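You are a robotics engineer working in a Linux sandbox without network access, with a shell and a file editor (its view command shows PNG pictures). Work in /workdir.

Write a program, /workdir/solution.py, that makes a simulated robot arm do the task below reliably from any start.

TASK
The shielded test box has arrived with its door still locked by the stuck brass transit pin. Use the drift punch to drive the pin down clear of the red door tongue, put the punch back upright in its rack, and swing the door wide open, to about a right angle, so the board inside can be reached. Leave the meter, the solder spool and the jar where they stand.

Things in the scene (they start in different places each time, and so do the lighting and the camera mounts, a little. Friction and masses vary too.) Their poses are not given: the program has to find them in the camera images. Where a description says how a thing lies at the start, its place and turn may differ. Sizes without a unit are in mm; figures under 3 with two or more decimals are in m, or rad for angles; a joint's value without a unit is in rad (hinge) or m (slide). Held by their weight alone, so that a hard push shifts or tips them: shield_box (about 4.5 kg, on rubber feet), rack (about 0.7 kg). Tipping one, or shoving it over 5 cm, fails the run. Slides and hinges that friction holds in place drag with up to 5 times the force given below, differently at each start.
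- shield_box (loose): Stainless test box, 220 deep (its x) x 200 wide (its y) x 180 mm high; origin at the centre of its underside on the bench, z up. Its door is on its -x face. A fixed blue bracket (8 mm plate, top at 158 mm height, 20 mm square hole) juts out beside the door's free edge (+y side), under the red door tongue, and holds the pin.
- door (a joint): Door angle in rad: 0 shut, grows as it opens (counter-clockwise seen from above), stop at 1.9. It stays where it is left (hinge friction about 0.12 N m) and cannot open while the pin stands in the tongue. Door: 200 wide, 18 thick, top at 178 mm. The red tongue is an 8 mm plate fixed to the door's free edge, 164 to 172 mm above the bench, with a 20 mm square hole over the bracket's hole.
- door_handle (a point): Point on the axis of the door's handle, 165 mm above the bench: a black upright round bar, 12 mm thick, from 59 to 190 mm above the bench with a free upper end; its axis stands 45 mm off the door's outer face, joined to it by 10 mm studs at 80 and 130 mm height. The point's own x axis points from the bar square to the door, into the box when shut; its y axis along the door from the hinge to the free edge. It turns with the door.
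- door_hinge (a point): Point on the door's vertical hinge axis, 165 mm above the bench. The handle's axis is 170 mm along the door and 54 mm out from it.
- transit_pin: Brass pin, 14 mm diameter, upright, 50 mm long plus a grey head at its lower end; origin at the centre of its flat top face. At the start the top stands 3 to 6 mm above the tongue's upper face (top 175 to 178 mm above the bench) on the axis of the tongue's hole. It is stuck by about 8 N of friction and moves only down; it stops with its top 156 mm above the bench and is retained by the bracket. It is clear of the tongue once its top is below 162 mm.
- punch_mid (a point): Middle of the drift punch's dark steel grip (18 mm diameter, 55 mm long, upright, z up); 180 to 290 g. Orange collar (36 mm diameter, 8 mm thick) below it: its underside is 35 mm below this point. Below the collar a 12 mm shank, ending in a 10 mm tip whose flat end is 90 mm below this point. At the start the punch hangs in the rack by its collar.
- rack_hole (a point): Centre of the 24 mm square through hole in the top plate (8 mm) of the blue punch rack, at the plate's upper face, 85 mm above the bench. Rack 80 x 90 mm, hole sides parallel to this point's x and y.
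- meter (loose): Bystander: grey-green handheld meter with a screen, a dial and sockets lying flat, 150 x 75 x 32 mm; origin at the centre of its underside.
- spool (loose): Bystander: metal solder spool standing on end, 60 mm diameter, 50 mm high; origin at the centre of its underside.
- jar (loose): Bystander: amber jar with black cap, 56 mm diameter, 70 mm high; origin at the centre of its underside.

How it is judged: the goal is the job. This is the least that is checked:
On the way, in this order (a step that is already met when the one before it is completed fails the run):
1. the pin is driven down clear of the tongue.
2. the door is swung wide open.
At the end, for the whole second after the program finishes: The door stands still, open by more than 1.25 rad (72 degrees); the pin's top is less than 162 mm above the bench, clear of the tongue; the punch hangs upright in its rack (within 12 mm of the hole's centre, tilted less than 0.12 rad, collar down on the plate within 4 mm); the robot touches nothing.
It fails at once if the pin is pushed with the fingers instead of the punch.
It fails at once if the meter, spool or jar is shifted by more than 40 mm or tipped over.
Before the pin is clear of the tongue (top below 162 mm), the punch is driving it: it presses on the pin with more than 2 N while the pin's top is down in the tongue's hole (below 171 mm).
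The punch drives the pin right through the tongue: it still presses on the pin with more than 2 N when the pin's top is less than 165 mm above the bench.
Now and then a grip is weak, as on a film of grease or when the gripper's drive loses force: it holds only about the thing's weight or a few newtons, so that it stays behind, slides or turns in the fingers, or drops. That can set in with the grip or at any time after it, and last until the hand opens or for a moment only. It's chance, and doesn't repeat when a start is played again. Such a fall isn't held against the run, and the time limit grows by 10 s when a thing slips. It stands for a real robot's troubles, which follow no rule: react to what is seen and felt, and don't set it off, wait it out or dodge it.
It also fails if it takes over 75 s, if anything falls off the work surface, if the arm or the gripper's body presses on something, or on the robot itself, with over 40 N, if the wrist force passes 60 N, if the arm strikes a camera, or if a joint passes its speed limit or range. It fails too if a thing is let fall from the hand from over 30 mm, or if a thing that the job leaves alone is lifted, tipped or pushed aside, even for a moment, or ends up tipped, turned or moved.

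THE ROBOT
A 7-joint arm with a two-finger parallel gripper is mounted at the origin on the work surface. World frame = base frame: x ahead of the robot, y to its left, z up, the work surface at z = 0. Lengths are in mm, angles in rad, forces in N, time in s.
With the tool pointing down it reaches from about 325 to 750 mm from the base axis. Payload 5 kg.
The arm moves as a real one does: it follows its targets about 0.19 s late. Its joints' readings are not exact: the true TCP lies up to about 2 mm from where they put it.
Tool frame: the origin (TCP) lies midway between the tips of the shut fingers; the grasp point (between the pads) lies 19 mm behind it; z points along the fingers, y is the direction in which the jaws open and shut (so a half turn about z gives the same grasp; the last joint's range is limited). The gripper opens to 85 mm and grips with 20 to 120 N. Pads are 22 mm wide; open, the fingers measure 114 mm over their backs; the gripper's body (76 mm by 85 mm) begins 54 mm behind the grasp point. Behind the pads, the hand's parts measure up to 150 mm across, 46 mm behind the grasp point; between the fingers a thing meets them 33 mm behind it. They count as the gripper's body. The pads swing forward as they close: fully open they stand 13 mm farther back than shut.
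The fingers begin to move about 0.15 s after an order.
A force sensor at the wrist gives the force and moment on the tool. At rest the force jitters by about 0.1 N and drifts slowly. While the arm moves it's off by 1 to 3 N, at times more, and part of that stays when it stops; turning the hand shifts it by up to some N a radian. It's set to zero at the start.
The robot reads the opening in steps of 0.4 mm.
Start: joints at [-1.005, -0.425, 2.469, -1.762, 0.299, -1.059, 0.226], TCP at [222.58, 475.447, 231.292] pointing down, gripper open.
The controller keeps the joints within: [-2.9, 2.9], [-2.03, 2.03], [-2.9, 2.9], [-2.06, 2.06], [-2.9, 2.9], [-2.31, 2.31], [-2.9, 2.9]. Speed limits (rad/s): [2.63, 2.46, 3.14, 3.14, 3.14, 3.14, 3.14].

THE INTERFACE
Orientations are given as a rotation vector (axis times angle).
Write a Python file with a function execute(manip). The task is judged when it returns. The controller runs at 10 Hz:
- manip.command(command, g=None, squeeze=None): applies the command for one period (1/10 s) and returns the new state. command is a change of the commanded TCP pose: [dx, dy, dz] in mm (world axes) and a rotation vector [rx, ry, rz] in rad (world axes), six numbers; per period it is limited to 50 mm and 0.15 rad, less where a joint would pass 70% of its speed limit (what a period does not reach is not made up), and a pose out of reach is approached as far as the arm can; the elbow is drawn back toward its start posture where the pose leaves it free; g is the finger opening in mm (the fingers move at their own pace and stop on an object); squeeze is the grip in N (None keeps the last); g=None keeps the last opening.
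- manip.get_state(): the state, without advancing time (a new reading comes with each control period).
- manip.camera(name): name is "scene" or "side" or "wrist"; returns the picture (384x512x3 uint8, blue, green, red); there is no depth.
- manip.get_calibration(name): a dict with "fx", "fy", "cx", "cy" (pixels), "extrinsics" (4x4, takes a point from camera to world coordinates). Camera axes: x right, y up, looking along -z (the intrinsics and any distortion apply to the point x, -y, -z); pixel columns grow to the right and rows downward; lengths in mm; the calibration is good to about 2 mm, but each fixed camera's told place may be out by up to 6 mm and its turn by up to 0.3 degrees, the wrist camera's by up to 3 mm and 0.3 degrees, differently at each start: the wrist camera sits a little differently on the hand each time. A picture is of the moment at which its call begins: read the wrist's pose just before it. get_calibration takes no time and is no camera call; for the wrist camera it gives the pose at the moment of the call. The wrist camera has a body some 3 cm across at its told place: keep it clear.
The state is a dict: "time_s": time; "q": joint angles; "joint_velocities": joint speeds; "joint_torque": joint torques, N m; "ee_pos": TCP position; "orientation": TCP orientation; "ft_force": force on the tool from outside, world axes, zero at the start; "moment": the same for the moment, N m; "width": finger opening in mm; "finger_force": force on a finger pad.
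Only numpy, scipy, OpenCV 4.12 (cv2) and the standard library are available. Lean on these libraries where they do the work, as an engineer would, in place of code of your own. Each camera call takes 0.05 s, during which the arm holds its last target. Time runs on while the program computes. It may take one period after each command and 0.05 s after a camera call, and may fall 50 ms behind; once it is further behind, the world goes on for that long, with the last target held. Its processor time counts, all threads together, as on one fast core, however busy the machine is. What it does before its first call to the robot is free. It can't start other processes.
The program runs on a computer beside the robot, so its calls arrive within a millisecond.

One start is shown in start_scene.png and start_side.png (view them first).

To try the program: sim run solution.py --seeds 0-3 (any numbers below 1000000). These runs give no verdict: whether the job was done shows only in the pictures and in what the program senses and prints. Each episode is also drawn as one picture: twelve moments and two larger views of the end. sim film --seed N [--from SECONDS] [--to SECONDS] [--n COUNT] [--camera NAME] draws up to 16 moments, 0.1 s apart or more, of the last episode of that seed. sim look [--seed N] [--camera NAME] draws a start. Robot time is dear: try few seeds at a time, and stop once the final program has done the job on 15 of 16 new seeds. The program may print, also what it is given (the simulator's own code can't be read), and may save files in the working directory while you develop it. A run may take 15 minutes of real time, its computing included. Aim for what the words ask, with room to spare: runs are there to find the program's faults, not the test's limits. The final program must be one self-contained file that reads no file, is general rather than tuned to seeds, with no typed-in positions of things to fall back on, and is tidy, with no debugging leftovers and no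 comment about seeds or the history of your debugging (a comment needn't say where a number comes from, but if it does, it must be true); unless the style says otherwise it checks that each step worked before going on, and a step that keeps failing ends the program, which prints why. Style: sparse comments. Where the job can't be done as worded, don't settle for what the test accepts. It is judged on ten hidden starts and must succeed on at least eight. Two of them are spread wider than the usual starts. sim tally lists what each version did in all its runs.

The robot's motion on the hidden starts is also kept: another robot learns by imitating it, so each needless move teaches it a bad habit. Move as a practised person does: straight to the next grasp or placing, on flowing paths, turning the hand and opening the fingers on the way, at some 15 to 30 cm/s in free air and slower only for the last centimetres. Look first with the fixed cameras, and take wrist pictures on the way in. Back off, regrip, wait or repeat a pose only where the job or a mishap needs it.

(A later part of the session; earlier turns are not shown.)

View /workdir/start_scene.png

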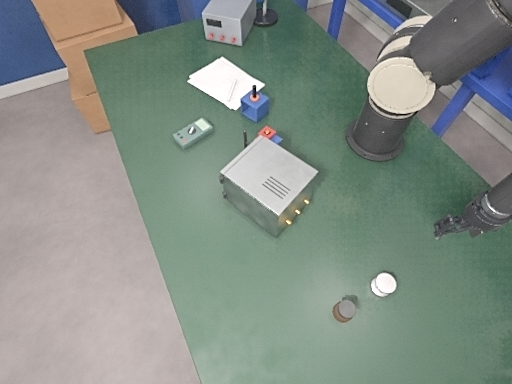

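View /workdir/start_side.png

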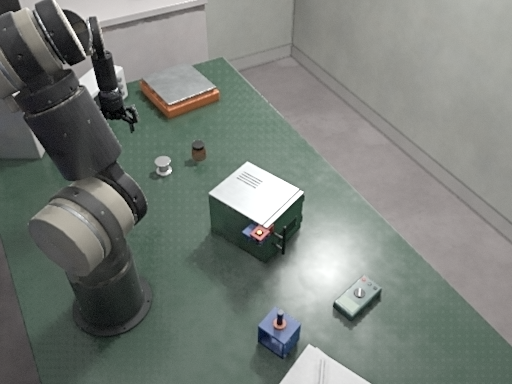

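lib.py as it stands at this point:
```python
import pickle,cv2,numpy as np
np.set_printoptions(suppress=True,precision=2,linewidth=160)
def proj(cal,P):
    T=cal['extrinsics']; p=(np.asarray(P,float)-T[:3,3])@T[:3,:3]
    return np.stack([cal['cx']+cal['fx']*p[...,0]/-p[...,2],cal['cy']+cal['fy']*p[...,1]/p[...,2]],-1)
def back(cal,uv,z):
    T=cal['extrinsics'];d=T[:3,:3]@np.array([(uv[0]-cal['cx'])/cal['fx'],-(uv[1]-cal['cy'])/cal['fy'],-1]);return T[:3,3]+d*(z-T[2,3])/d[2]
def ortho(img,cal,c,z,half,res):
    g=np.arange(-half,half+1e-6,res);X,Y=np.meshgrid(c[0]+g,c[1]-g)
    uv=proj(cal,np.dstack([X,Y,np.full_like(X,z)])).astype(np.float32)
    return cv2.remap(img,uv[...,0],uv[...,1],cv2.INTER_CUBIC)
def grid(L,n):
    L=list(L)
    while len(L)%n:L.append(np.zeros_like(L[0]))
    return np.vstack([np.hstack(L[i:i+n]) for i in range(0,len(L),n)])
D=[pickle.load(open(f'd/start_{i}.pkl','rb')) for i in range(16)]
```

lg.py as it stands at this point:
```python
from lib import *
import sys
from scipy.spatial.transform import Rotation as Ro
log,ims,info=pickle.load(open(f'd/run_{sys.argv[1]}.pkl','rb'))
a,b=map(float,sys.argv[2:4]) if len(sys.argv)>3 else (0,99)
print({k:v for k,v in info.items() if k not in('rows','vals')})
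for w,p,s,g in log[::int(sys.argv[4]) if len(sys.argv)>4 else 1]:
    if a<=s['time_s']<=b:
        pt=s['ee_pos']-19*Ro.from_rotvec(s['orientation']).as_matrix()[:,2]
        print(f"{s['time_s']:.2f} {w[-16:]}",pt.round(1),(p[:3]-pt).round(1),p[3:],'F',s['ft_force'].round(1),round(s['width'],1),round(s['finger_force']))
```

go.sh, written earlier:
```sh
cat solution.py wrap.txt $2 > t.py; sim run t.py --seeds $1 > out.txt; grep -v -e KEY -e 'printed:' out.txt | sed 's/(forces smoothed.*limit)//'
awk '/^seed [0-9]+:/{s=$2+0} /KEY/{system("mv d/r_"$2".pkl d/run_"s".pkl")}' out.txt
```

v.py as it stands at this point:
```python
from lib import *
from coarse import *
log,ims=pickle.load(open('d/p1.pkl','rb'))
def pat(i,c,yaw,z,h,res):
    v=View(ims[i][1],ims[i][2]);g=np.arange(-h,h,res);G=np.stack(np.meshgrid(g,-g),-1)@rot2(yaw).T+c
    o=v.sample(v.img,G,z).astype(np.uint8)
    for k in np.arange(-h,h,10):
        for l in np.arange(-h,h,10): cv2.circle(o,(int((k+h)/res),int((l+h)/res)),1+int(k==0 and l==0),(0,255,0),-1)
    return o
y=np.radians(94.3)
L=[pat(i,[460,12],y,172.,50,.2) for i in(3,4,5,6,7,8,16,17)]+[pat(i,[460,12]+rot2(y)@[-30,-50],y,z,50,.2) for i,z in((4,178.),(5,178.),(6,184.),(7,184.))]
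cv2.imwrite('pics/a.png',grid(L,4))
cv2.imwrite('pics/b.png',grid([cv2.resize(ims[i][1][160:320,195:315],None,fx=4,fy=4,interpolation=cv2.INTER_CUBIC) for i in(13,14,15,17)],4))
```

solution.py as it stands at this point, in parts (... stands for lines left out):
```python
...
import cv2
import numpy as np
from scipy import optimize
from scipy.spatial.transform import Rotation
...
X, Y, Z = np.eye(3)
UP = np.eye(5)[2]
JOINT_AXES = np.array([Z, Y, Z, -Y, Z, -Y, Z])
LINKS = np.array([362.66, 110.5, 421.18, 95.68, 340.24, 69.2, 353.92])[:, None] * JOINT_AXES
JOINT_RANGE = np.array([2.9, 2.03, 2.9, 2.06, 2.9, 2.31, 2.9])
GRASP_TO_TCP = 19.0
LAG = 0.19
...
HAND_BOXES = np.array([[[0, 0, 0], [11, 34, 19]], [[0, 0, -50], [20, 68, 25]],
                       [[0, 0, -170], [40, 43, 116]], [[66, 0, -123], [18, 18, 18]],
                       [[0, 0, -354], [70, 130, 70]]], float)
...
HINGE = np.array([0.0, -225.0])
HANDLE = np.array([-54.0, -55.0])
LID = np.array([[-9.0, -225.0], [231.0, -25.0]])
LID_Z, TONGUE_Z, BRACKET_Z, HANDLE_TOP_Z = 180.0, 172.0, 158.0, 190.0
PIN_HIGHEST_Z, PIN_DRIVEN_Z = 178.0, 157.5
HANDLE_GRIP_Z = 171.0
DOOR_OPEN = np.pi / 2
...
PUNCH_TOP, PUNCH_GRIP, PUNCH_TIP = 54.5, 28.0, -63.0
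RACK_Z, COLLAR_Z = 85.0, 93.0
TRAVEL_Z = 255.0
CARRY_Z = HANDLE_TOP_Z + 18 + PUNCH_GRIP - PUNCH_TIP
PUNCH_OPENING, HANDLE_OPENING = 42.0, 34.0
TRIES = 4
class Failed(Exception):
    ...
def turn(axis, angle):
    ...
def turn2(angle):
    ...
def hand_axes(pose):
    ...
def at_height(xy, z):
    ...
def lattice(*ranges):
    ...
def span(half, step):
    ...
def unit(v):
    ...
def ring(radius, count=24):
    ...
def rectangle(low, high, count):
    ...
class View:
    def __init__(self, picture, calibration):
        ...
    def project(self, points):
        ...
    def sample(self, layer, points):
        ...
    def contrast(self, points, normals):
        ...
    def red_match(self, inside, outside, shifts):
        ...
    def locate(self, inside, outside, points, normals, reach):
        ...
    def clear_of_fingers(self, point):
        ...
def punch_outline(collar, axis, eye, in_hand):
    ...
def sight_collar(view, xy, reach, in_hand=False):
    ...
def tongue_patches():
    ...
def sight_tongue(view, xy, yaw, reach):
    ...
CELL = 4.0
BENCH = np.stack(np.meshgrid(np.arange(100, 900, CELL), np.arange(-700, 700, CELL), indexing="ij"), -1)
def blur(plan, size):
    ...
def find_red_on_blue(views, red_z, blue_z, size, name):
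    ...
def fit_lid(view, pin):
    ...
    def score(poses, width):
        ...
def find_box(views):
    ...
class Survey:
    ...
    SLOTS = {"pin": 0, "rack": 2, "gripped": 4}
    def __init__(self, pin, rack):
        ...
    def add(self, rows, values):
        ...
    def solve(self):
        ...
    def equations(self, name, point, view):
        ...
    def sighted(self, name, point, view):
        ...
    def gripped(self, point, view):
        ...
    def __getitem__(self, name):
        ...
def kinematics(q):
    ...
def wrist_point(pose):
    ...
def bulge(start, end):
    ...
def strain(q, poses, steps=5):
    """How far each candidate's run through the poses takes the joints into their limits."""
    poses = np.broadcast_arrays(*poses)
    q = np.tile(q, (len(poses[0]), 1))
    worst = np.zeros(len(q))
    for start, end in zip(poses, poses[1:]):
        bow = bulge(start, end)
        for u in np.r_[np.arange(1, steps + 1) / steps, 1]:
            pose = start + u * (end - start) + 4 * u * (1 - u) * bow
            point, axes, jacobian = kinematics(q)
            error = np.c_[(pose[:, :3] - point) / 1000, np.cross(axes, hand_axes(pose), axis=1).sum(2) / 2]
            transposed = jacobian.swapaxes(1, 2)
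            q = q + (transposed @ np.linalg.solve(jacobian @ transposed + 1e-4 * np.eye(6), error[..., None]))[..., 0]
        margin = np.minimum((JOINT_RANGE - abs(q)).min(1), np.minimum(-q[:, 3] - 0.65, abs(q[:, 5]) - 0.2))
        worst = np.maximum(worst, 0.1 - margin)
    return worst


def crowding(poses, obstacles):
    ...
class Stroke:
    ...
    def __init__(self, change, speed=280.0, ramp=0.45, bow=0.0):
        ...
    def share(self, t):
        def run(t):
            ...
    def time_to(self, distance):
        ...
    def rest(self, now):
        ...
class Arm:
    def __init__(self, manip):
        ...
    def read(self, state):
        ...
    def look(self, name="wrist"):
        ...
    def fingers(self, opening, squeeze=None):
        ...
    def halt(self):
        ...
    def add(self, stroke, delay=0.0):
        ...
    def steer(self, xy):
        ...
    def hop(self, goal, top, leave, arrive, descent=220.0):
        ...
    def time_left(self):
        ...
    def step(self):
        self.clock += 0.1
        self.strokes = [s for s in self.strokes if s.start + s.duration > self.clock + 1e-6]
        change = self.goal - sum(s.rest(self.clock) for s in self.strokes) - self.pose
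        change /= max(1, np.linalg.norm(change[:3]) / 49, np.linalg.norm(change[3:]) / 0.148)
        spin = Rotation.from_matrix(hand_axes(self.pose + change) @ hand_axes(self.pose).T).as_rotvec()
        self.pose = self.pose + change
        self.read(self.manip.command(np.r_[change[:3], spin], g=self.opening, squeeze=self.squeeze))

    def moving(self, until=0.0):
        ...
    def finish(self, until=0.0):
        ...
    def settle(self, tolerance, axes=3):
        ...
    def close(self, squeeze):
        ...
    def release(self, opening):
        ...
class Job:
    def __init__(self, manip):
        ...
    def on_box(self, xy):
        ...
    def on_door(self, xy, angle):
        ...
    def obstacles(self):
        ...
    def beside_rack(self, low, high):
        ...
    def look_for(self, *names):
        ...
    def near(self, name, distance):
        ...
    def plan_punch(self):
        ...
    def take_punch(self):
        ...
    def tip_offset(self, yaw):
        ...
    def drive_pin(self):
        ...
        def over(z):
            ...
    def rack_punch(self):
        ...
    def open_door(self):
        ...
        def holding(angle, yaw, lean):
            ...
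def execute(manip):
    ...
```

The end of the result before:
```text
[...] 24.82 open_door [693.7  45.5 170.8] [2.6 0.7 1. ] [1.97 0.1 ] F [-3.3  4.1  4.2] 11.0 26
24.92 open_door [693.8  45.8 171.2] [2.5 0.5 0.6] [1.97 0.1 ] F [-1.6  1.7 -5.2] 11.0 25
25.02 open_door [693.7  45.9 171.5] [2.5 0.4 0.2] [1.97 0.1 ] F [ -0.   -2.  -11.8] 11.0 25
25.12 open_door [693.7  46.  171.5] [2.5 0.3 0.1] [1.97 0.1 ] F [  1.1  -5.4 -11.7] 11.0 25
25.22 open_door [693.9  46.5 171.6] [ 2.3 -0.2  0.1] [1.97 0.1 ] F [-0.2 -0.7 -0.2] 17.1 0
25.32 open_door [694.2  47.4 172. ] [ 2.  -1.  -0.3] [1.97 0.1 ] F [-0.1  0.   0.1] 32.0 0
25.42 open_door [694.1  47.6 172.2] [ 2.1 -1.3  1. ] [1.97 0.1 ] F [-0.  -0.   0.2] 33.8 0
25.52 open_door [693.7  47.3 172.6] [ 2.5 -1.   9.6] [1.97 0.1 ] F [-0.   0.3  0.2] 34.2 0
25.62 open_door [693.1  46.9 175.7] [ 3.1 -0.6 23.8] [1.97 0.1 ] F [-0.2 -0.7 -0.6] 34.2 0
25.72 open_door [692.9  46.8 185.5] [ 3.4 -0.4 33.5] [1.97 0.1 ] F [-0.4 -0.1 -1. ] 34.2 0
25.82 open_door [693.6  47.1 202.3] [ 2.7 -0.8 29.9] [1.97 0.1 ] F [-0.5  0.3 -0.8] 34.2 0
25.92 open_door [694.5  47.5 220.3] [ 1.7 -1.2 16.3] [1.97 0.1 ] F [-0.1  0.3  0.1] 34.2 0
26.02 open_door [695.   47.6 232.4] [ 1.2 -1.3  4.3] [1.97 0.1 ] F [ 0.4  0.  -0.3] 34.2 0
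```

```bash
cd /workdir; cat > v.py <<'E'
from lib import *
log,ims,info=pickle.load(open('d/run_7.pkl','rb'))
for w,p,s,g in log[:50:2]+log[160:196:2]:print(round(s['time_s'],2),s['q'])
L=[cv2.putText(cv2.resize(i[1][120:340,175:335],None,fx=2.5,fy=2.5,interpolation=cv2.INTER_CUBIC),f"{i[3]['time_s']:.1f}",(5,20),0,.7,(0,255,255)) for i in ims if i[4]=='wrist']
cv2.imwrite('pics/b.png',grid(L[4:13]+L[15:17]+L[20:22]+L[-2:],5))
E
python v.py
```

View /workdir/pics/film_18_7.png

View /workdir/pics/b.png

```text
0.32 [-1.01 -0.43  2.47 -1.76  0.3  -1.06  0.23]
0.52 [-1.01 -0.42  2.47 -1.76  0.29 -1.07  0.22]
0.72 [-1.03 -0.39  2.46 -1.8   0.28 -1.07  0.18]
0.92 [-1.08 -0.33  2.45 -1.85  0.25 -1.08  0.11]
1.12 [-1.14 -0.29  2.43 -1.9   0.22 -1.09  0.03]
1.32 [-1.21 -0.25  2.42 -1.94  0.19 -1.11 -0.06]
1.57 [-1.31 -0.23  2.41 -1.97  0.16 -1.13 -0.18]
1.77 [-1.41 -0.23  2.41 -1.98  0.13 -1.14 -0.29]
2.02 [-1.54 -0.24  2.4  -1.99  0.11 -1.15 -0.43]
2.27 [-1.69 -0.27  2.41 -1.98  0.08 -1.15 -0.58]
2.47 [-1.81 -0.31  2.42 -1.96  0.06 -1.14 -0.71]
2.72 [-1.97 -0.36  2.43 -1.93  0.03 -1.12 -0.85]
2.92 [-2.1  -0.41  2.44 -1.9   0.01 -1.1  -0.96]
3.12 [-2.23 -0.46  2.45 -1.86 -0.01 -1.08 -1.07]
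3.32 [-2.35 -0.5   2.46 -1.81 -0.03 -1.06 -1.18]
3.57 [-2.5  -0.57  2.48 -1.75 -0.05 -1.03 -1.29]
3.77 [-2.61 -0.62  2.5  -1.7  -0.06 -0.99 -1.38]
4.02 [-2.71 -0.7   2.52 -1.68 -0.06 -0.91 -1.43]
4.27 [-2.74 -0.78  2.54 -1.68 -0.04 -0.83 -1.43]
4.47 [-2.75 -0.83  2.56 -1.7  -0.03 -0.76 -1.42]
4.72 [-2.76 -0.89  2.57 -1.71 -0.01 -0.7  -1.41]
4.92 [-2.76 -0.9   2.58 -1.72  0.   -0.69 -1.41]
5.12 [-2.76 -0.9   2.57 -1.72  0.01 -0.68 -1.42]
5.32 [-2.75 -0.91  2.57 -1.72  0.02 -0.68 -1.42]
5.52 [-2.75 -0.91  2.56 -1.72  0.02 -0.68 -1.43]
17.47 [-2.76 -0.92  2.53 -1.69  0.06 -0.7  -1.48]
17.67 [-2.74 -0.87  2.5  -1.67  0.05 -0.77 -1.5 ]
17.87 [-2.72 -0.79  2.46 -1.64  0.03 -0.87 -1.52]
18.07 [-2.68 -0.74  2.43 -1.62  0.05 -0.96 -1.48]
18.27 [-2.59 -0.72  2.4  -1.64  0.1  -1.02 -1.38]
18.47 [-2.5  -0.71  2.37 -1.66  0.16 -1.08 -1.26]
18.67 [-2.4  -0.68  2.35 -1.68  0.22 -1.13 -1.13]
18.87 [-2.3  -0.66  2.32 -1.7   0.28 -1.16 -1.  ]
19.07 [-2.2  -0.64  2.29 -1.73  0.34 -1.18 -0.85]
19.27 [-2.1  -0.62  2.26 -1.75  0.39 -1.19 -0.71]
19.47 [-1.98 -0.61  2.22 -1.78  0.45 -1.19 -0.55]
19.72 [-1.84 -0.6   2.17 -1.8   0.51 -1.17 -0.37]
19.92 [-1.76 -0.6   2.14 -1.81  0.55 -1.16 -0.26]
20.17 [-1.74 -0.61  2.17 -1.83  0.57 -1.12 -0.21]
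20.42 [-1.78 -0.65  2.23 -1.86  0.6  -1.05 -0.22]
20.62 [-1.8  -0.67  2.27 -1.87  0.61 -1.01 -0.22]
20.82 [-1.81 -0.67  2.29 -1.88  0.62 -0.99 -0.22]
21.02 [-1.81 -0.67  2.29 -1.88  0.61 -0.99 -0.22]
```

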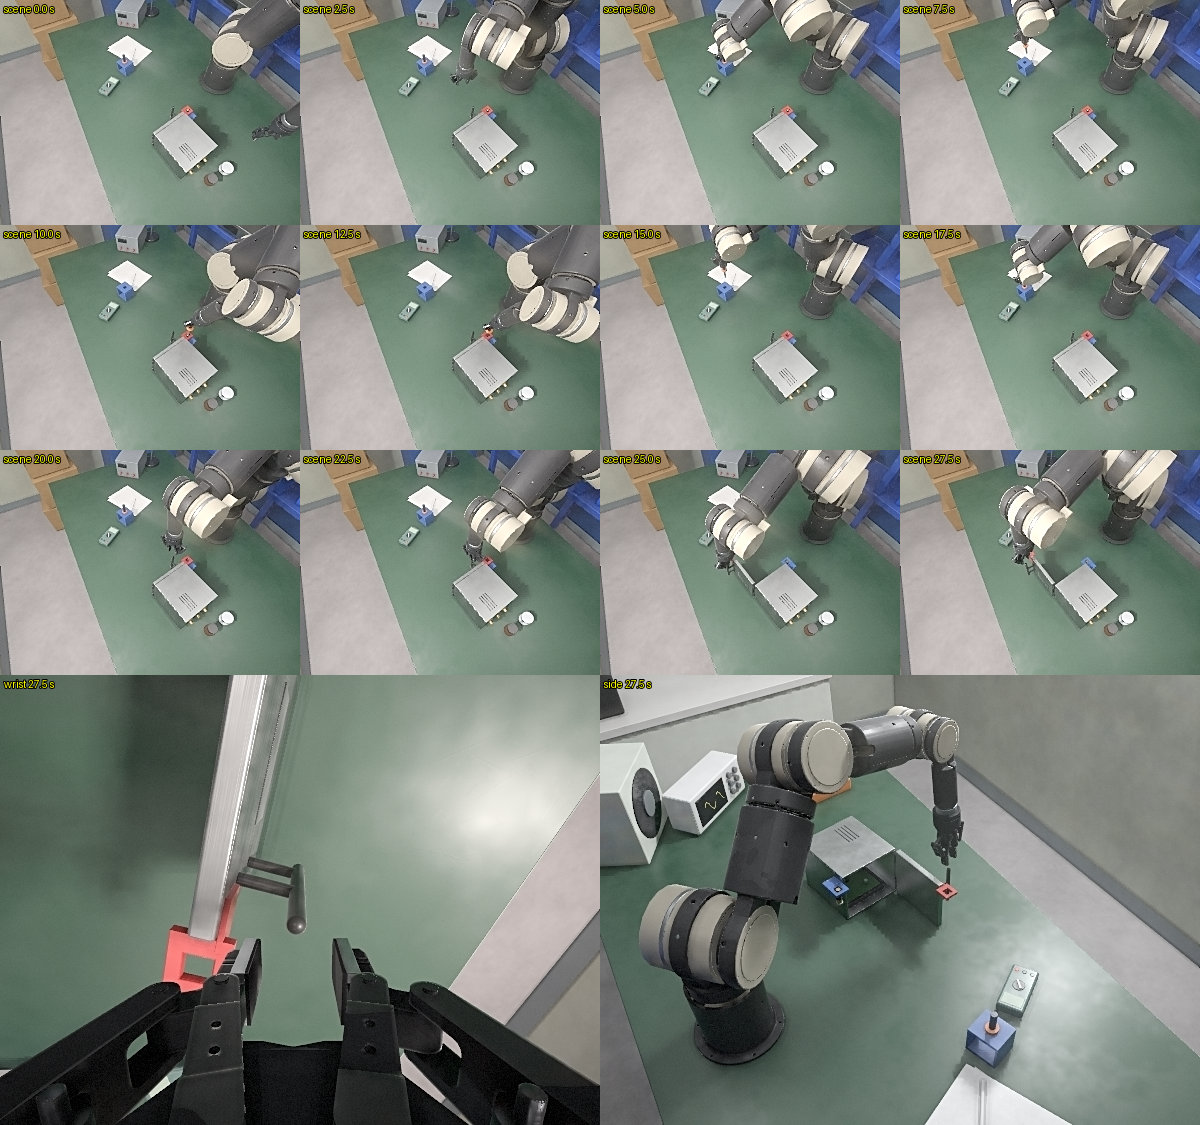

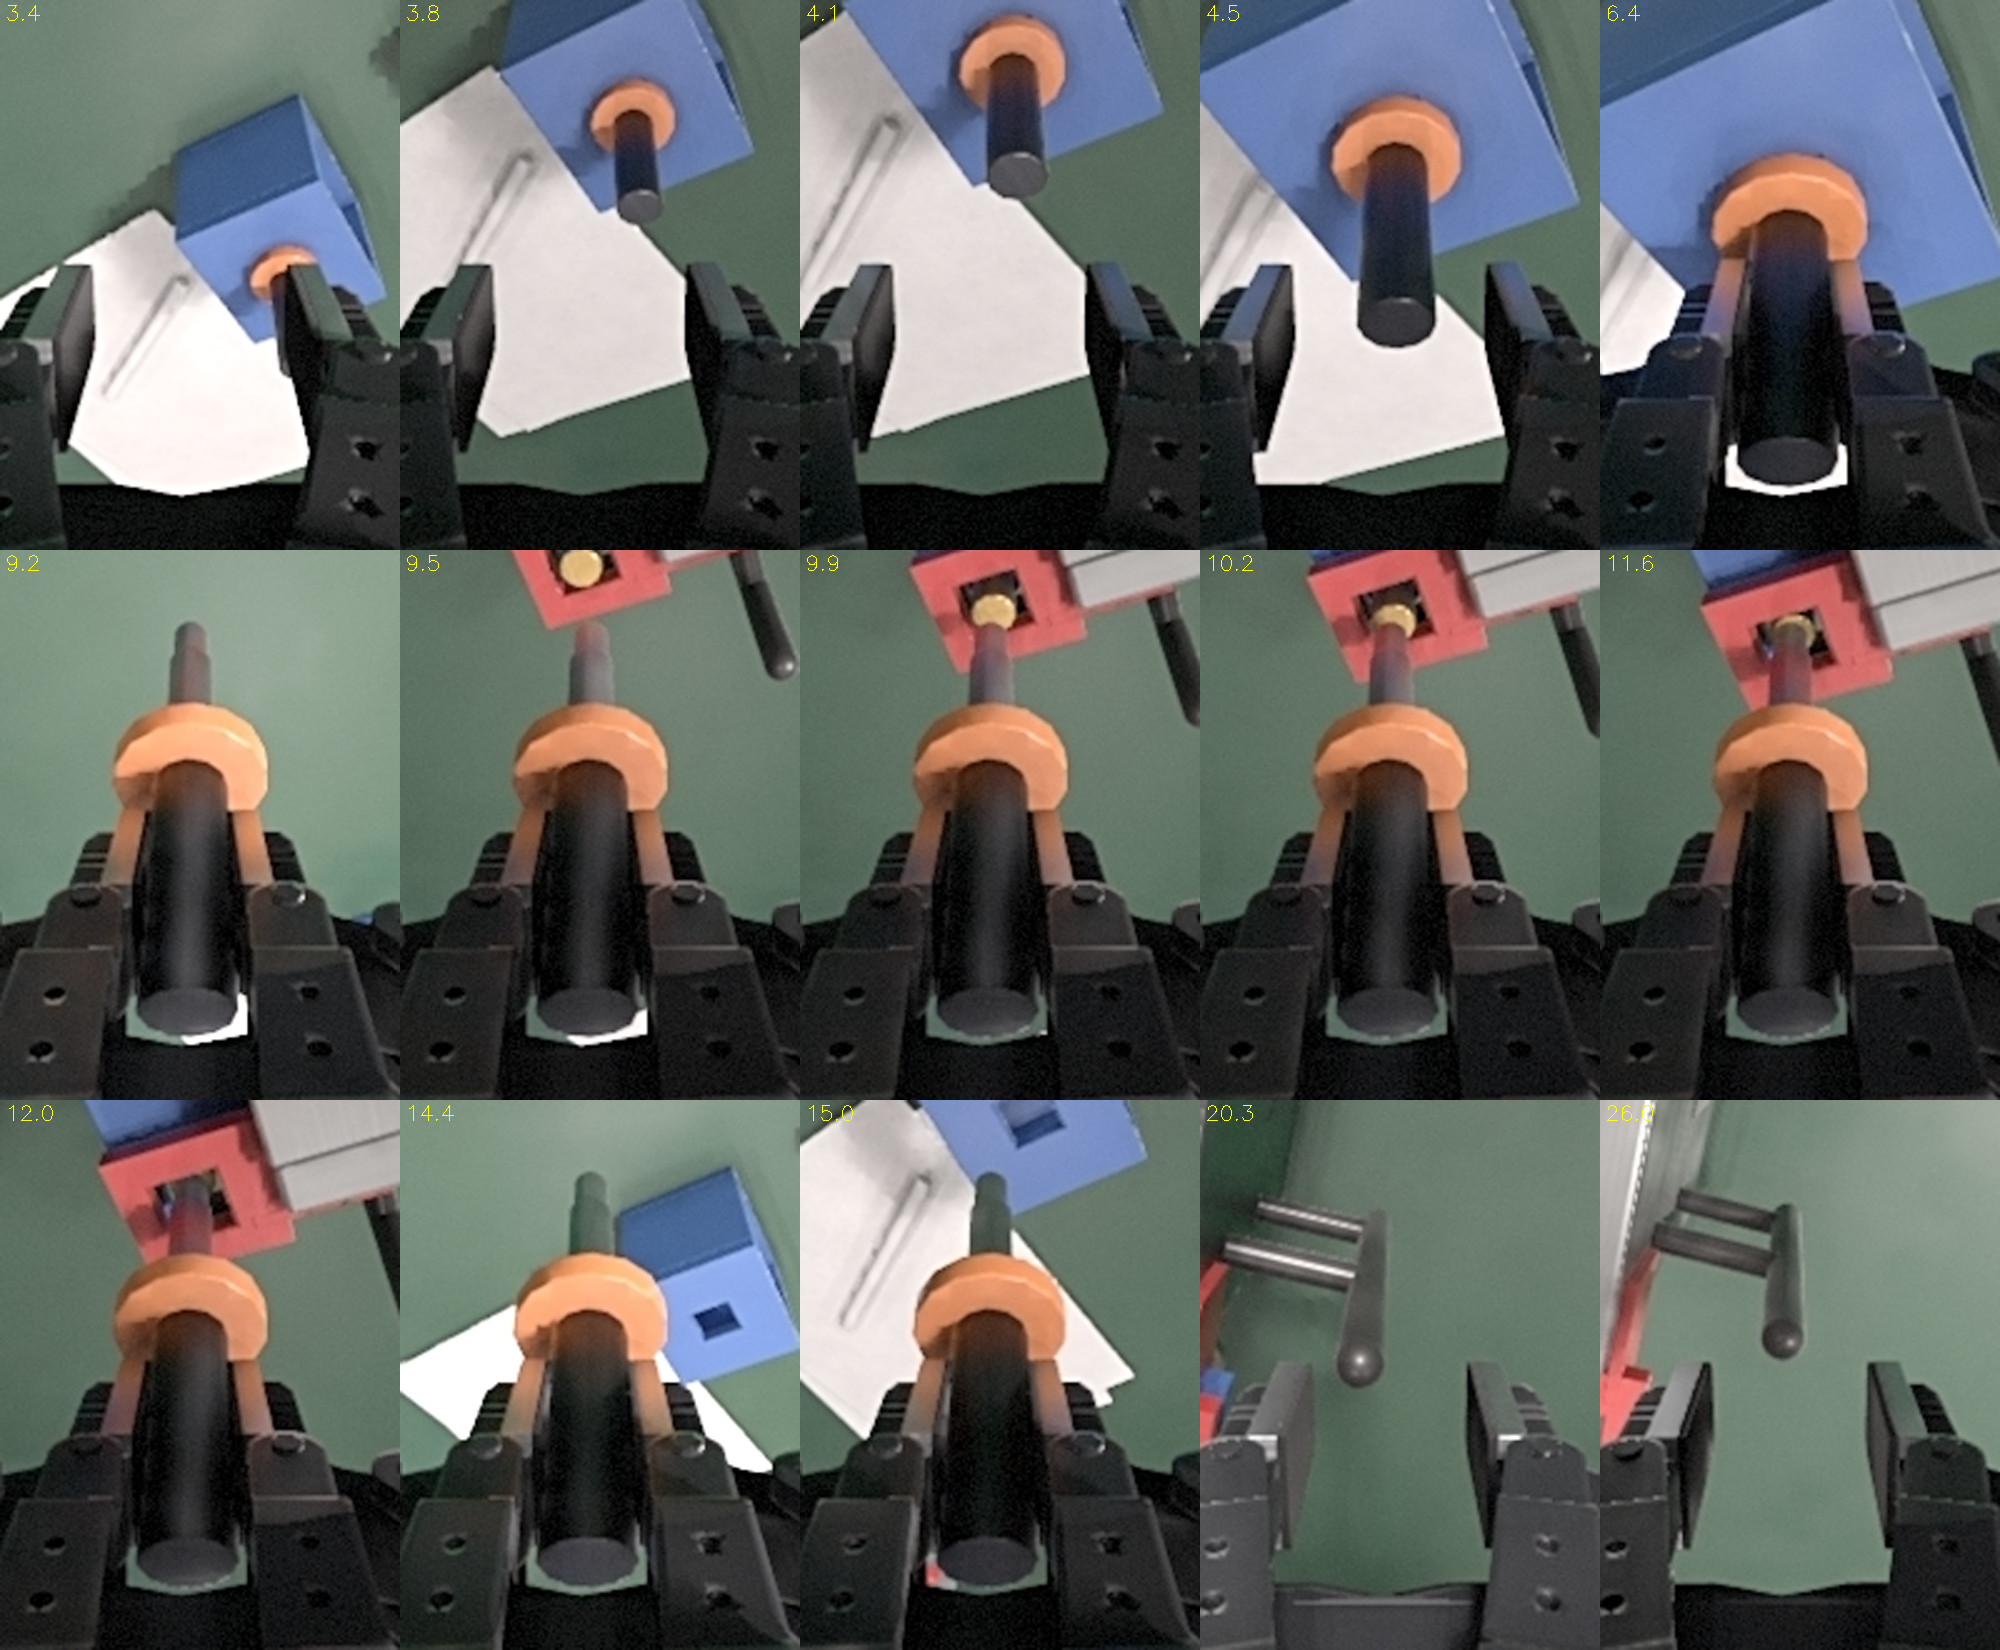

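```bash
cd /workdir; python - <<'E'
s=open('solution.py').read()
s=s.replace('''        spin = Rotation.from_matrix(hand_axes(self.pose + change) @ hand_axes(self.pose).T).as_rotvec()
        self.pose = self.pose + change
        self.read(self.manip.command(np.r_[change[:3], spin],''','''        before, after = hand_axes(self.pose), hand_axes(self.pose + change)
        shift = change[:3] + GRASP_TO_TCP * (after - before)[:, 2]
        spin = Rotation.from_matrix(after @ before.T).as_rotvec()
        self.pose = self.pose + change
        self.read(self.manip.command(np.r_[shift, spin],''').replace("0.1 - margin","0.05 - margin")
open('solution.py','w').write(s)
E
cat > sm.py <<'E'
from lib import *
import sys,itertools
for n in sys.argv[1:]:
    log,ims,info=pickle.load(open(f'd/run_{n}.pkl','rb'))
    print('==',n,info.get('sol'),info.get('seen'))
    for w,g in itertools.groupby(log,lambda l:l[0].split('/')[0]):
        g=list(g);F=np.array([l[2]['ft_force'] for l in g])
        ff=[(round(l[2]['time_s'],1),round(l[2]['finger_force']),round(l[2]['width'],1)) for l in g]
        ch=[b for a,b in zip(ff,ff[1:]) if abs(a[1]-b[1])>6]
        print(f"  {w} {ff[0][0]}-{ff[-1][0]}",g[-1][1][3:],'Fmax',abs(F).max(0).round(),ch)
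E
sh go.sh 1-6; sh go.sh 9; sh go.sh 14; python sm.py 1 2 3 4 5 6 9 14
```

```text
seed 1: stopped at 4.70 s: the force at the wrist passed 60 N (4.7 s, 0.11 s of it while the program computed)
  peaks : {'wrist_N': 60.03, 'joint_speed': 0.46}
seed 2: ran (22.35 s, 0.1 s of it while the program computed)
  peaks : {'wrist_N': 29.97, 'joint_speed': 0.33}
seed 3: ran (21.64 s, 0.09 s of it while the program computed)
  peaks : {'wrist_N': 46.55, 'joint_speed': 0.48}
seed 4: ran (21.67 s, 0.07 s of it while the program computed)
  peaks : {'wrist_N': 47.05, 'joint_speed': 0.32}
seed 5: stopped at 4.81 s: the force at the wrist passed 60 N (4.81 s, 0.07 s of it while the program computed)
  peaks : {'wrist_N': 60.76, 'joint_speed': 0.46}
seed 6: ran (22.27 s, 0.07 s of it while the program computed)
  peaks : {'wrist_N': 35.33, 'joint_speed': 0.33}
seed 1 drawn, picture: /workdir/pics/film_24_1.png
seed 2 drawn, picture: /workdir/pics/film_24_2.png
seed 3 drawn, picture: /workdir/pics/film_24_3.png
seed 4 drawn, picture: /workdir/pics/film_24_4.png
seed 5 drawn, picture: /workdir/pics/film_24_5.png
seed 6 drawn, picture: /workdir/pics/film_24_6.png
6 run
seed 9: ran (20.96 s, 0.06 s of it while the program computed)
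  peaks : {'wrist_N': 45.73, 'joint_speed': 0.35}
seed 9 drawn, picture: /workdir/pics/film_25_9.png
1 run
seed 14: ran (21.43 s, 0.08 s of it while the program computed)
  peaks : {'wrist_N': 28.63, 'joint_speed': 0.33}
seed 14 drawn, picture: /workdir/pics/film_26_14.png
1 run
== 1 [ 492.87  155.77  351.41 -232.48    0.     -0.      0.02    0.89   -0.03    0.01] {'pin': 3, 'rack': 4, 'gripped': 0}
  take_punch 0.3-4.7 [-0.2  0.2] Fmax [ 4.  6. 61.] [(4.6, 96, 16.0)]
== 2 [ 488.34   83.25  556.37 -272.06  556.13 -272.15    1.16    0.87    0.64   -0.06] {'pin': 6, 'rack': 3, 'gripped': 0}
  take_punch 0.3-5.0 [1.2 0.2] Fmax [ 2.  5. 29.] [(4.9, 97, 16.0)]
  drive_pin 5.2-9.9 [1.2 0.2] Fmax [ 2.  4. 22.] []
  rack_punch 10.1-13.9 [1.2 0.2] Fmax [1. 3. 5.] [(13.8, 0, 21.7)]
  open_door 14.1-20.9 [2.17 0.2 ] Fmax [ 7. 13. 15.] [(17.1, 26, 11.0), (20.1, 0, 17.1)]
== 3 [ 435.05   43.44  346.88 -253.41  347.06 -252.29   -0.08    0.75   -0.12    0.03] {'pin': 5, 'rack': 3, 'gripped': 0}
  take_punch 0.3-4.7 [-0.2  0.2] Fmax [ 2.  4. 46.] [(4.6, 96, 16.0)]
  drive_pin 4.8-9.3 [-0.2  0.2] Fmax [ 1.  3. 46.] []
  rack_punch 9.4-13.2 [-0.2  0.2] Fmax [1. 2. 5.] [(13.1, 0, 21.7)]
  open_door 13.3-20.2 [ 0.57 -0.1 ] Fmax [ 5.  3. 19.] [(16.4, 26, 11.0), (19.4, 0, 17.1)]
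== 4 [ 468.93  161.92  475.78 -161.45  474.81 -160.64   -1.19    0.92   -0.9     0.84] {'pin': 4, 'rack': 2, 'gripped': 0}
  take_punch 0.3-4.5 [1.  0.2] Fmax [ 4. 10. 49.] [(4.4, 96, 16.0)]
  drive_pin 4.6-9.5 [1.  0.2] Fmax [ 3.  7. 42.] []
  rack_punch 9.6-13.4 [1.  0.2] Fmax [1. 3. 6.] [(13.3, 0, 21.7)]
  open_door 13.5-20.2 [1.97 0.2 ] Fmax [ 7. 10. 16.] [(16.4, 27, 11.0), (19.4, 0, 17.1)]
== 5 [ 458.37   38.55  324.06 -296.96    0.      0.     -0.41   -0.02   -0.86    0.88] {'pin': 2, 'rack': 2, 'gripped': 0}
  take_punch 0.3-4.8 [-0.   0.2] Fmax [ 5.  4. 64.] [(4.8, 97, 16.0)]
== 6 [ 506.97   40.88  414.44 -294.66  415.8  -295.63    0.73   -0.9     0.74   -0.41] {'pin': 5, 'rack': 3, 'gripped': 0}
  take_punch 0.3-4.9 [1.  0.2] Fmax [ 2.  6. 36.] [(4.8, 97, 16.0)]
  drive_pin 5.1-9.8 [1.  0.2] Fmax [ 2.  3. 26.] []
  rack_punch 9.9-13.8 [1.  0.2] Fmax [2. 2. 6.] [(13.7, 0, 21.7)]
  open_door 13.9-20.8 [2.17 0.3 ] Fmax [ 7.  8. 14.] [(17.0, 27, 11.0), (20.0, 0, 17.1)]
== 9 [ 456.15  -77.58  469.87 -190.85  469.89 -191.23    0.03   -0.53    0.06    0.11] {'pin': 8, 'rack': 3, 'gripped': 0}
  take_punch 0.3-4.8 [1.2 0.2] Fmax [ 2. 11. 45.] [(4.7, 96, 16.0)]
  drive_pin 5.0-9.3 [1.2 0.2] Fmax [ 2.  8. 37.] []
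  rack_punch 9.4-12.7 [1.2 0.2] Fmax [1. 2. 5.] [(12.6, 0, 21.7)]
  open_door 12.8-19.5 [1.97 0.2 ] Fmax [ 9.  7. 13.] [(15.7, 27, 11.0), (18.7, 0, 17.1)]
== 14 [ 527.23   76.73  567.64 -207.36  567.68 -207.07    0.31    0.44    0.15   -0.51] {'pin': 6, 'rack': 3, 'gripped': 0}
  take_punch 0.3-4.8 [1.2 0.2] Fmax [ 2.  5. 30.] [(4.7, 97, 16.0)]
  drive_pin 4.9-9.4 [1.2 0.2] Fmax [ 2.  4. 23.] []
  rack_punch 9.5-13.2 [1.2 0.2] Fmax [1. 2. 6.] [(13.1, 0, 21.7)]
  open_door 13.3-20.0 [2.57 0.4 ] Fmax [10.  8. 10.] [(16.2, 27, 11.0), (19.2, 0, 17.1)]
```

```bash
cd /workdir; python lg.py 1 3.6 5; python lg.py 3 3.8 5.3;python lg.py 3 6.6 9.8; python lg.py 14 15.5 19.5; for s in 2 4 6 9 14; do python lg.py $s 8.75 9 | tail -1; done
```

```text
{'box_yaw': np.float64(2.0148515894631664), 'door': 0.0, 'rack_turn': array([-0.2,  0.2]), 'pin_yaw': np.float64(-0.20000000000000018), 'sol': array([ 492.87,  155.77,  351.41, -232.48,    0.  ,   -0.  ,    0.02,    0.89,   -0.03,    0.01]), 'seen': {'pin': 3, 'rack': 4, 'gripped': 0}}
3.61 take_punch [ 349.1 -235.6  180.9] [  2.2   2.6 -31.1] [-0.2  0.2] F [-0.5  0.2 -1.1] 42.0 0
3.71 take_punch [ 350.6 -235.3  167.2] [  0.8   2.5 -31. ] [-0.2  0.2] F [-0.1  0.1 -0. ] 42.0 0
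3.81 take_punch [ 350.8 -234.6  151.5] [  0.6   1.8 -25. ] [-0.2  0.2] F [-0.  -0.  -0.1] 42.0 0
3.96 take_punch [ 348.8 -235.3  133. ] [  2.6   2.7 -11.8] [-0.2  0.2] F [-1.2  0.1 -1.6] 42.0 0
4.06 take_punch [ 349.4 -234.8  126.5] [ 2.   2.3 -5.5] [-0.2  0.2] F [ 0.1  0.4 -0.2] 42.0 0
4.16 take_punch [ 350.8 -233.3  123.5] [ 0.6  0.8 -2.5] [-0.2  0.2] F [-0.2  0.2  0.1] 42.0 0
4.26 take_punch [ 351.9 -232.3  122.7] [-0.4 -0.2 -1.7] [-0.2  0.2] F [-0.2 -0.3  0.1] 42.0 0
4.36 take_punch [ 352.3 -232.   122.4] [-0.9 -0.5 -1.4] [-0.2  0.2] F [-0.3  0.3  0. ] 36.0 0
4.46 take_punch [ 352.3 -231.8  122.2] [-0.9 -0.7 -1.2] [-0.2  0.2] F [-1.8 -5.9  4.1] 21.4 2
4.56 take_punch [ 352.3 -231.9  122.1] [-0.8 -0.6 -1.1] [-0.2  0.2] F [ 3.8  6.1 61.2] 16.0 96
4.66 take_punch [ 352.3 -231.9  122.1] [-0.9 -0.6 -1.1] [-0.2  0.2] F [ 3.6  5.3 59.6] 16.0 96
{'box_yaw': np.float64(1.873238059343877), 'door': 0.0, 'rack_turn': array([-0.2,  0.2]), 'pin_yaw': np.float64(-0.20000000000000018), 'grip': array([ 348.12, -252.51,  122.13,   -0.2 ,    0.2 ]), 'sol': array([ 435.05,   43.44,  346.88, -253.41,  347.06, -252.29,   -0.08,    0.75,   -0.12,    0.03]), 'seen': {'pin': 5, 'rack': 3, 'gripped': 0}}
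3.89 take_punch [ 345.  -255.6  146.9] [  2.2   2.3 -22.4] [-0.2  0.2] F [-0.4 -0.  -0.5] 42.0 0
3.99 take_punch [ 345.8 -255.4  136. ] [  1.4   2.2 -14.6] [-0.2  0.2] F [ 0.5 -0.8 -0.1] 42.0 0
4.09 take_punch [ 346.3 -254.   127.4] [ 1.   0.9 -6.4] [-0.2  0.2] F [-0.2 -0.  -0.1] 42.0 0
4.19 take_punch [ 346.3 -253.5  123.3] [ 0.9  0.4 -2.3] [-0.2  0.2] F [ 0.2  0.1 -0.8] 42.0 0
4.29 take_punch [ 347.1 -253.3  122.4] [ 0.1  0.1 -1.4] [-0.2  0.2] F [ 0.4 -0.2 -0.1] 42.0 0
4.39 take_punch [ 347.8 -252.9  122.3] [-0.6 -0.3 -1.3] [-0.2  0.2] F [-0.3 -0.5 -0.2] 36.0 0
4.49 take_punch [ 348.1 -252.6  122.1] [-0.8 -0.6 -1.1] [-0.2  0.2] F [-0.3 -0.2  0.1] 21.4 0
4.59 take_punch [ 348.1 -252.5  122.1] [-0.9 -0.6 -1.1] [-0.2  0.2] F [ 1.1  3.5 46.1] 16.0 96
4.69 take_punch [ 348.1 -252.5  122.1] [-0.9 -0.6 -1.1] [-0.2  0.2] F [ 1.   3.6 46.4] 16.0 96
4.84 drive_pin [ 348.1 -252.5  122.1] [-0.9 -0.6  0.5] [-0.2  0.2] F [ 1.1  3.5 46.1] 16.0 96
4.94 drive_pin [ 347.9 -252.5  122.3] [-0.7 -0.6 10.1] [-0.2  0.2] F [ 0.6 -0.4  3.7] 16.0 97
5.04 drive_pin [ 345.7 -252.9  125.8] [ 1.5 -0.2 26.6] [-0.2  0.2] F [ 0.2 -0.1 -4.1] 16.0 97
5.14 drive_pin [ 344.2 -254.   137.6] [ 3.1  0.9 39.7] [-0.2  0.2] F [-0.2 -0.3 -3.4] 16.0 97
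5.24 drive_pin [ 345.1 -254.1  157.2] [ 2.1  1.  45. ] [-0.2  0.2] F [ 0.3 -2.  -2. ] 16.0 97
{'box_yaw': np.float64(1.873238059343877), 'door': 0.0, 'rack_turn': array([-0.2,  0.2]), 'pin_yaw': np.float64(-0.20000000000000018), 'grip': array([ 348.12, -252.51,  122.13,   -0.2 ,    0.2 ]), 'sol': array([ 435.05,   43.44,  346.88, -253.41,  347.06, -252.29,   -0.08,    0.75,   -0.12,    0.03]), 'seen': {'pin': 5, 'rack': 3, 'gripped': 0}}
6.74 drive_pin [432.2  29.  299. ] [ 4.1 14.2 -4.5] [-0.2  0.2] F [ 0.6  1.4 -2.4] 16.0 98
6.84 drive_pin [433.8  36.9 297.2] [ 2.4  6.3 -9.2] [-0.2  0.2] F [-0.4  0.3 -3. ] 16.0 98
6.94 drive_pin [436.   41.5 293.5] [  0.3   1.7 -12.4] [-0.2  0.2] F [ 0.1  0.3 -2.3] 16.0 98
7.09 drive_pin [436.1  42.6 285.3] [ 0.1  0.6 -9.8] [-0.2  0.2] F [ 0.5 -0.2 -2.4] 16.0 98
7.19 drive_pin [436.3  42.3 280.6] [-0.2  0.9 -5.5] [-0.2  0.2] F [-0.  -0.5 -2.7] 16.0 98
7.29 drive_pin [436.   42.7 277. ] [ 0.1  0.6 -3.5] [-0.2  0.2] F [-0.5 -0.7 -2.9] 16.0 98
7.44 drive_pin [436.   43.6 274.5] [ 0.1 -0.4 -2.5] [-0.2  0.2] F [-0.3 -0.2 -2.6] 16.0 98
7.54 drive_pin [436.2  43.7 273.5] [-0.1 -0.5 -3.1] [-0.2  0.2] F [ 0.2 -0.4 -2.4] 16.0 98
7.64 drive_pin [436.2  43.8 272.1] [-0.1 -0.6 -3.3] [-0.2  0.2] F [-0.2 -0.4 -2.5] 16.0 98
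7.74 drive_pin [436.1  43.7 270.4] [-0.  -0.5 -3.3] [-0.2  0.2] F [-0.1 -0.5 -2.5] 16.0 98
7.89 drive_pin [436.2  43.6 268.3] [-0.1 -0.3 -2.8] [-0.2  0.2] F [-0.4  0.9  5.6] 16.0 98
7.99 drive_pin [436.2  43.5 267.1] [-0.1 -0.3 -3.1] [-0.2  0.2] F [-0.7  1.   5.5] 16.0 98
8.09 drive_pin [436.2  43.6 265.6] [-0.1 -0.4 -3.3] [-0.2  0.2] F [-0.4  0.5  5.8] 16.0 98
8.19 drive_pin [436.2  43.6 264.1] [-0.1 -0.4 -3.3] [-0.2  0.2] F [-0.5 -0.   5.4] 16.0 98
8.34 drive_pin [436.2  43.6 261.9] [-0.1 -0.4 -2.8] [-0.2  0.2] F [-0.2  0.4  5.4] 16.0 98
8.44 drive_pin [436.2  43.6 260.8] [-0.1 -0.3 -3.2] [-0.2  0.2] F [-0.4  0.6  5.6] 16.0 98
8.54 drive_pin [436.2  43.6 259.4] [-0.1 -0.4 -3.5] [-0.2  0.2] F [-0.6 -0.3  5.4] 16.0 98
8.64 drive_pin [436.2  43.6 257.9] [-0.1 -0.4 -3.6] [-0.2  0.2] F [-0.9 -0.1  5.5] 16.0 98
8.79 drive_pin [436.2  43.6 255.7] [-0.1 -0.3 -2.9] [-0.2  0.2] F [-0.5  0.5  5.5] 16.0 98
8.89 drive_pin [436.2  43.6 254.5] [-0.1 -0.3 -3. ] [-0.2  0.2] F [-0.5  0.3  5.2] 16.0 98
8.99 drive_pin [436.2  43.6 253.3] [-0.1 -0.4 -2.7] [-0.2  0.2] F [-0.2  0.1  5.4] 16.0 98
9.09 drive_pin [436.2  43.6 252.1] [-0.1 -0.4 -2.4] [-0.2  0.2] F [-0.5  0.3  5.4] 16.0 98
9.24 drive_pin [436.2  43.6 250.7] [-0.1 -0.4 -1.7] [-0.2  0.2] F [-0.7  0.4  5.2] 16.0 98
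9.34 drive_pin [436.2  43.6 250.1] [-0.1 -0.4 -1.5] [-0.2  0.2] F [-1.   0.6  5.2] 16.0 98
9.44 rack_punch [436.2  43.6 249.5] [-0.1 -0.4  1.1] [-0.2  0.2] F [-0.5  1.   5. ] 16.0 98
9.54 rack_punch [436.2  43.1 249.6] [-0.1  0.1 12.3] [-0.2  0.2] F [ 0.2  0.  -2.9] 16.0 98
9.64 rack_punch [435.1  41.8 254.1] [ 1.   1.5 26.1] [-0.2  0.2] F [-0.7  0.2 -3.6] 16.0 98
9.74 rack_punch [435.6  41.6 266.3] [ 0.3  1.1 28.2] [-0.2  0.2] F [ 0.6 -0.9 -2.3] 16.0 98
{'box_yaw': np.float64(1.9876238660974195), 'door': 0.0, 'rack_turn': array([1.2, 0.2]), 'pin_yaw': np.float64(1.1999999999999993), 'grip': array([ 567.69, -207.07,  122.47,    1.2 ,    0.2 ]), 'sol': array([ 527.23,   76.73,  567.64, -207.36,  567.68, -207.07,    0.31,    0.44,    0.15,   -0.51]), 'seen': {'pin': 6, 'rack': 3, 'gripped': 0}}
15.58 open_door [599.   49.8 185.8] [  0.4  -0.2 -13.7] [1.  0.4] F [ 0.2 -0.2 -0.2] 34.2 0
15.68 open_door [599.   49.4 178. ] [ 0.3  0.2 -7. ] [1.  0.4] F [-0.2 -0.1 -0.4] 34.2 0
15.78 open_door [598.8  49.8 173.3] [ 0.5 -0.2 -2.3] [1.  0.4] F [-0.1  0.5 -0.5] 34.2 0
15.88 open_door [599.1  49.9 171.9] [ 0.3 -0.3 -0.9] [1.  0.4] F [-0.4  0.3 -0.2] 34.2 0
15.98 open_door [599.4  50.  171.8] [-0.  -0.4 -0.8] [1.  0.4] F [-0.3  0.4 -0.3] 28.1 0
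16.08 open_door [599.5  50.1 171.9] [-0.1 -0.5 -0.9] [1.  0.4] F [-9.5  5.2  2.2] 13.2 5
16.18 open_door [599.5  49.9 171.8] [-0.1 -0.3 -0.8] [1.  0.4] F [-0.8  0.6  4.3] 11.0 27
16.28 open_door [599.5  49.9 171.7] [-0.1 -0.3 -0.7] [1.  0.4] F [-1.3  2.3  9.4] 11.0 27
16.38 open_door [599.5  49.9 171.7] [ 0.1 -0.5 -0.5] [1.  0.4] F [-1.6  2.   9.9] 11.0 27
16.48 open_door [599.6  49.8 171.8] [ 1.3 -1.8 -0.4] [1.01 0.4 ] F [-1.7  1.9  7.1] 11.0 27
16.58 open_door [600.2  49.2 171.8] [ 4.  -4.8 -0.2] [1.04 0.4 ] F [-2.8  1.9  5.5] 11.0 27
16.68 open_door [602.1  47.2 171.8] [ 8.1 -8.7 -0.1] [1.09 0.4 ] F [-2.7  1.4  4.4] 11.0 27
16.78 open_door [606.1  43.1 171.8] [ 13.1 -12.7  -0.1] [1.15 0.4 ] F [-3.8  1.   4.3] 11.0 27
16.88 open_door [612.6  36.9 171.9] [ 18.5 -15.6   0. ] [1.24 0.4 ] F [-4.7 -0.7  3.7] 11.0 26
16.98 open_door [621.8  29.1 171.9] [ 23.3 -16.7   0. ] [1.33 0.4 ] F [-5.1 -0.6 -0.1] 11.0 26
17.08 open_door [633.7  20.6 172. ] [ 26.6 -15.9  -0. ] [1.43 0.4 ] F [-4.9 -1.1 -2.4] 11.0 26
17.18 open_door [647.4  12.3 172. ] [ 28.6 -13.8  -0.1] [1.52 0.4 ] F [-3.7 -0.4 -3.7] 11.0 26
17.28 open_door [662.1   5.  171.8] [ 30.1 -11.2   0. ] [1.62 0.4 ] F [-1.7  5.   1.5] 11.0 26
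17.38 open_door [677.7  -0.8 171.9] [31.2 -8.4 -0. ] [1.71 0.4 ] F [-1.7  4.6 -3. ] 11.0 26
17.48 open_door [693.8  -5.1 172. ] [32.  -5.5 -0.2] [1.81 0.4 ] F [-2.1  2.1 -6.9] 11.0 26
17.58 open_door [710.4  -7.9 172. ] [32.4 -2.5 -0.3] [1.9 0.4] F [-3.9  1.2 -6.8] 11.0 26
17.68 open_door [727.2  -9.2 172. ] [32.4  0.5 -0.4] [2.  0.4] F [-2.2  4.4 -2.9] 11.0 26
17.78 open_door [744.1  -8.9 171.9] [32.1  3.6 -0.4] [2.09 0.4 ] F [-3.   4.3 -2.5] 11.0 26
17.88 open_door [760.9  -7.  171.9] [31.5  6.7 -0.4] [2.19 0.4 ] F [-5.1  3.1 -1.2] 11.0 26
17.98 open_door [777.4  -3.5 171.9] [30.7  9.7 -0.4] [2.28 0.4 ] F [-2.8  2.6 -0.1] 11.0 26
18.08 open_door [793.5   1.5 171.9] [28.9 12.2 -0.4] [2.37 0.4 ] F [-2.5  2.  -0.7] 11.0 26
18.18 open_door [808.6   7.8 171.9] [25.3 13.3 -0.4] [2.45 0.4 ] F [-3.5  2.6  1.1] 11.0 26
18.28 open_door [822.1  14.8 171.8] [20.3 12.6 -0.3] [2.51 0.4 ] F [-7.6  6.1  1.1] 11.0 27
18.38 open_door [833.1  21.5 171.6] [14.5 10.3 -0. ] [2.55 0.4 ] F [-7.   6.3  3.3] 11.0 27
18.48 open_door [841.   27.  171.4] [9.  7.1 0.2] [2.57 0.4 ] F [-8.2  8.1  5.9] 11.0 27
18.58 open_door [846.   31.1 171.3] [4.5 3.8 0.4] [2.57 0.4 ] F [-6.3  4.5  8.9] 11.0 27
18.68 open_door [848.6  33.2 171.4] [1.9 1.8 0.5] [2.57 0.4 ] F [-7.4  5.8  6.9] 11.0 27
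18.78 open_door [849.3  33.8 171.4] [1.1 1.4 0.6] [2.57 0.4 ] F [-9.3  7.7  4.3] 11.0 27
18.88 open_door [849.5  34.2 171.7] [0.7 1.2 0.5] [2.57 0.4 ] F [-7.5  5.5  1.2] 11.0 27
18.98 open_door [849.6  34.4 171.9] [0.6 1.1 0.3] [2.57 0.4 ] F [-5.8  3.2 -2.3] 11.0 26
19.08 open_door [849.6  34.6 172.1] [0.5 0.9 0.2] [2.57 0.4 ] F [-4.3  1.8 -5. ] 11.0 26
19.18 open_door [849.9  34.5 172.3] [ 0.2  1.  -0.1] [2.57 0.4 ] F [-0.2 -0.4 -0.1] 17.1 0
19.28 open_door [850.2  34.3 172.8] [-0.   1.2 -0.6] [2.57 0.4 ] F [-0.1 -0.2  0. ] 32.0 0
19.38 open_door [850.2  34.8 172.8] [-0.1  0.6  1. ] [2.57 0.4 ] F [ 0.   0.  -0.3] 33.8 0
19.48 open_door [850.4  35.6 173.1] [-0.2 -0.1  9.6] [2.57 0.4 ] F [ 0.3 -0.  -0.5] 34.2 0
8.95 drive_pin [488.3  83.4 262.2] [-0.1 -0.1 -2.8] [1.2 0.2] F [-1.1  0.2  5.5] 16.0 98
8.93 drive_pin [470.1 162.8 255.8] [-0.5  0.1 -2.9] [1.  0.2] F [-0.8  1.3  6. ] 16.0 98
8.97 drive_pin [506.8  41.1 259.1] [-0.1 -0.2 -3.4] [1.  0.2] F [-1.   0.5  6.4] 16.0 98
8.96 drive_pin [456.7 -75.8 253. ] [-0.  -0.1 -2.4] [1.2 0.2] F [-1.6 -0.1  4.9] 16.0 98
8.98 drive_pin [527.3  76.9 254.7] [-0.1 -0.2 -2.8] [1.2 0.2] F [-1.1  0.8  5.9] 16.0 98
```

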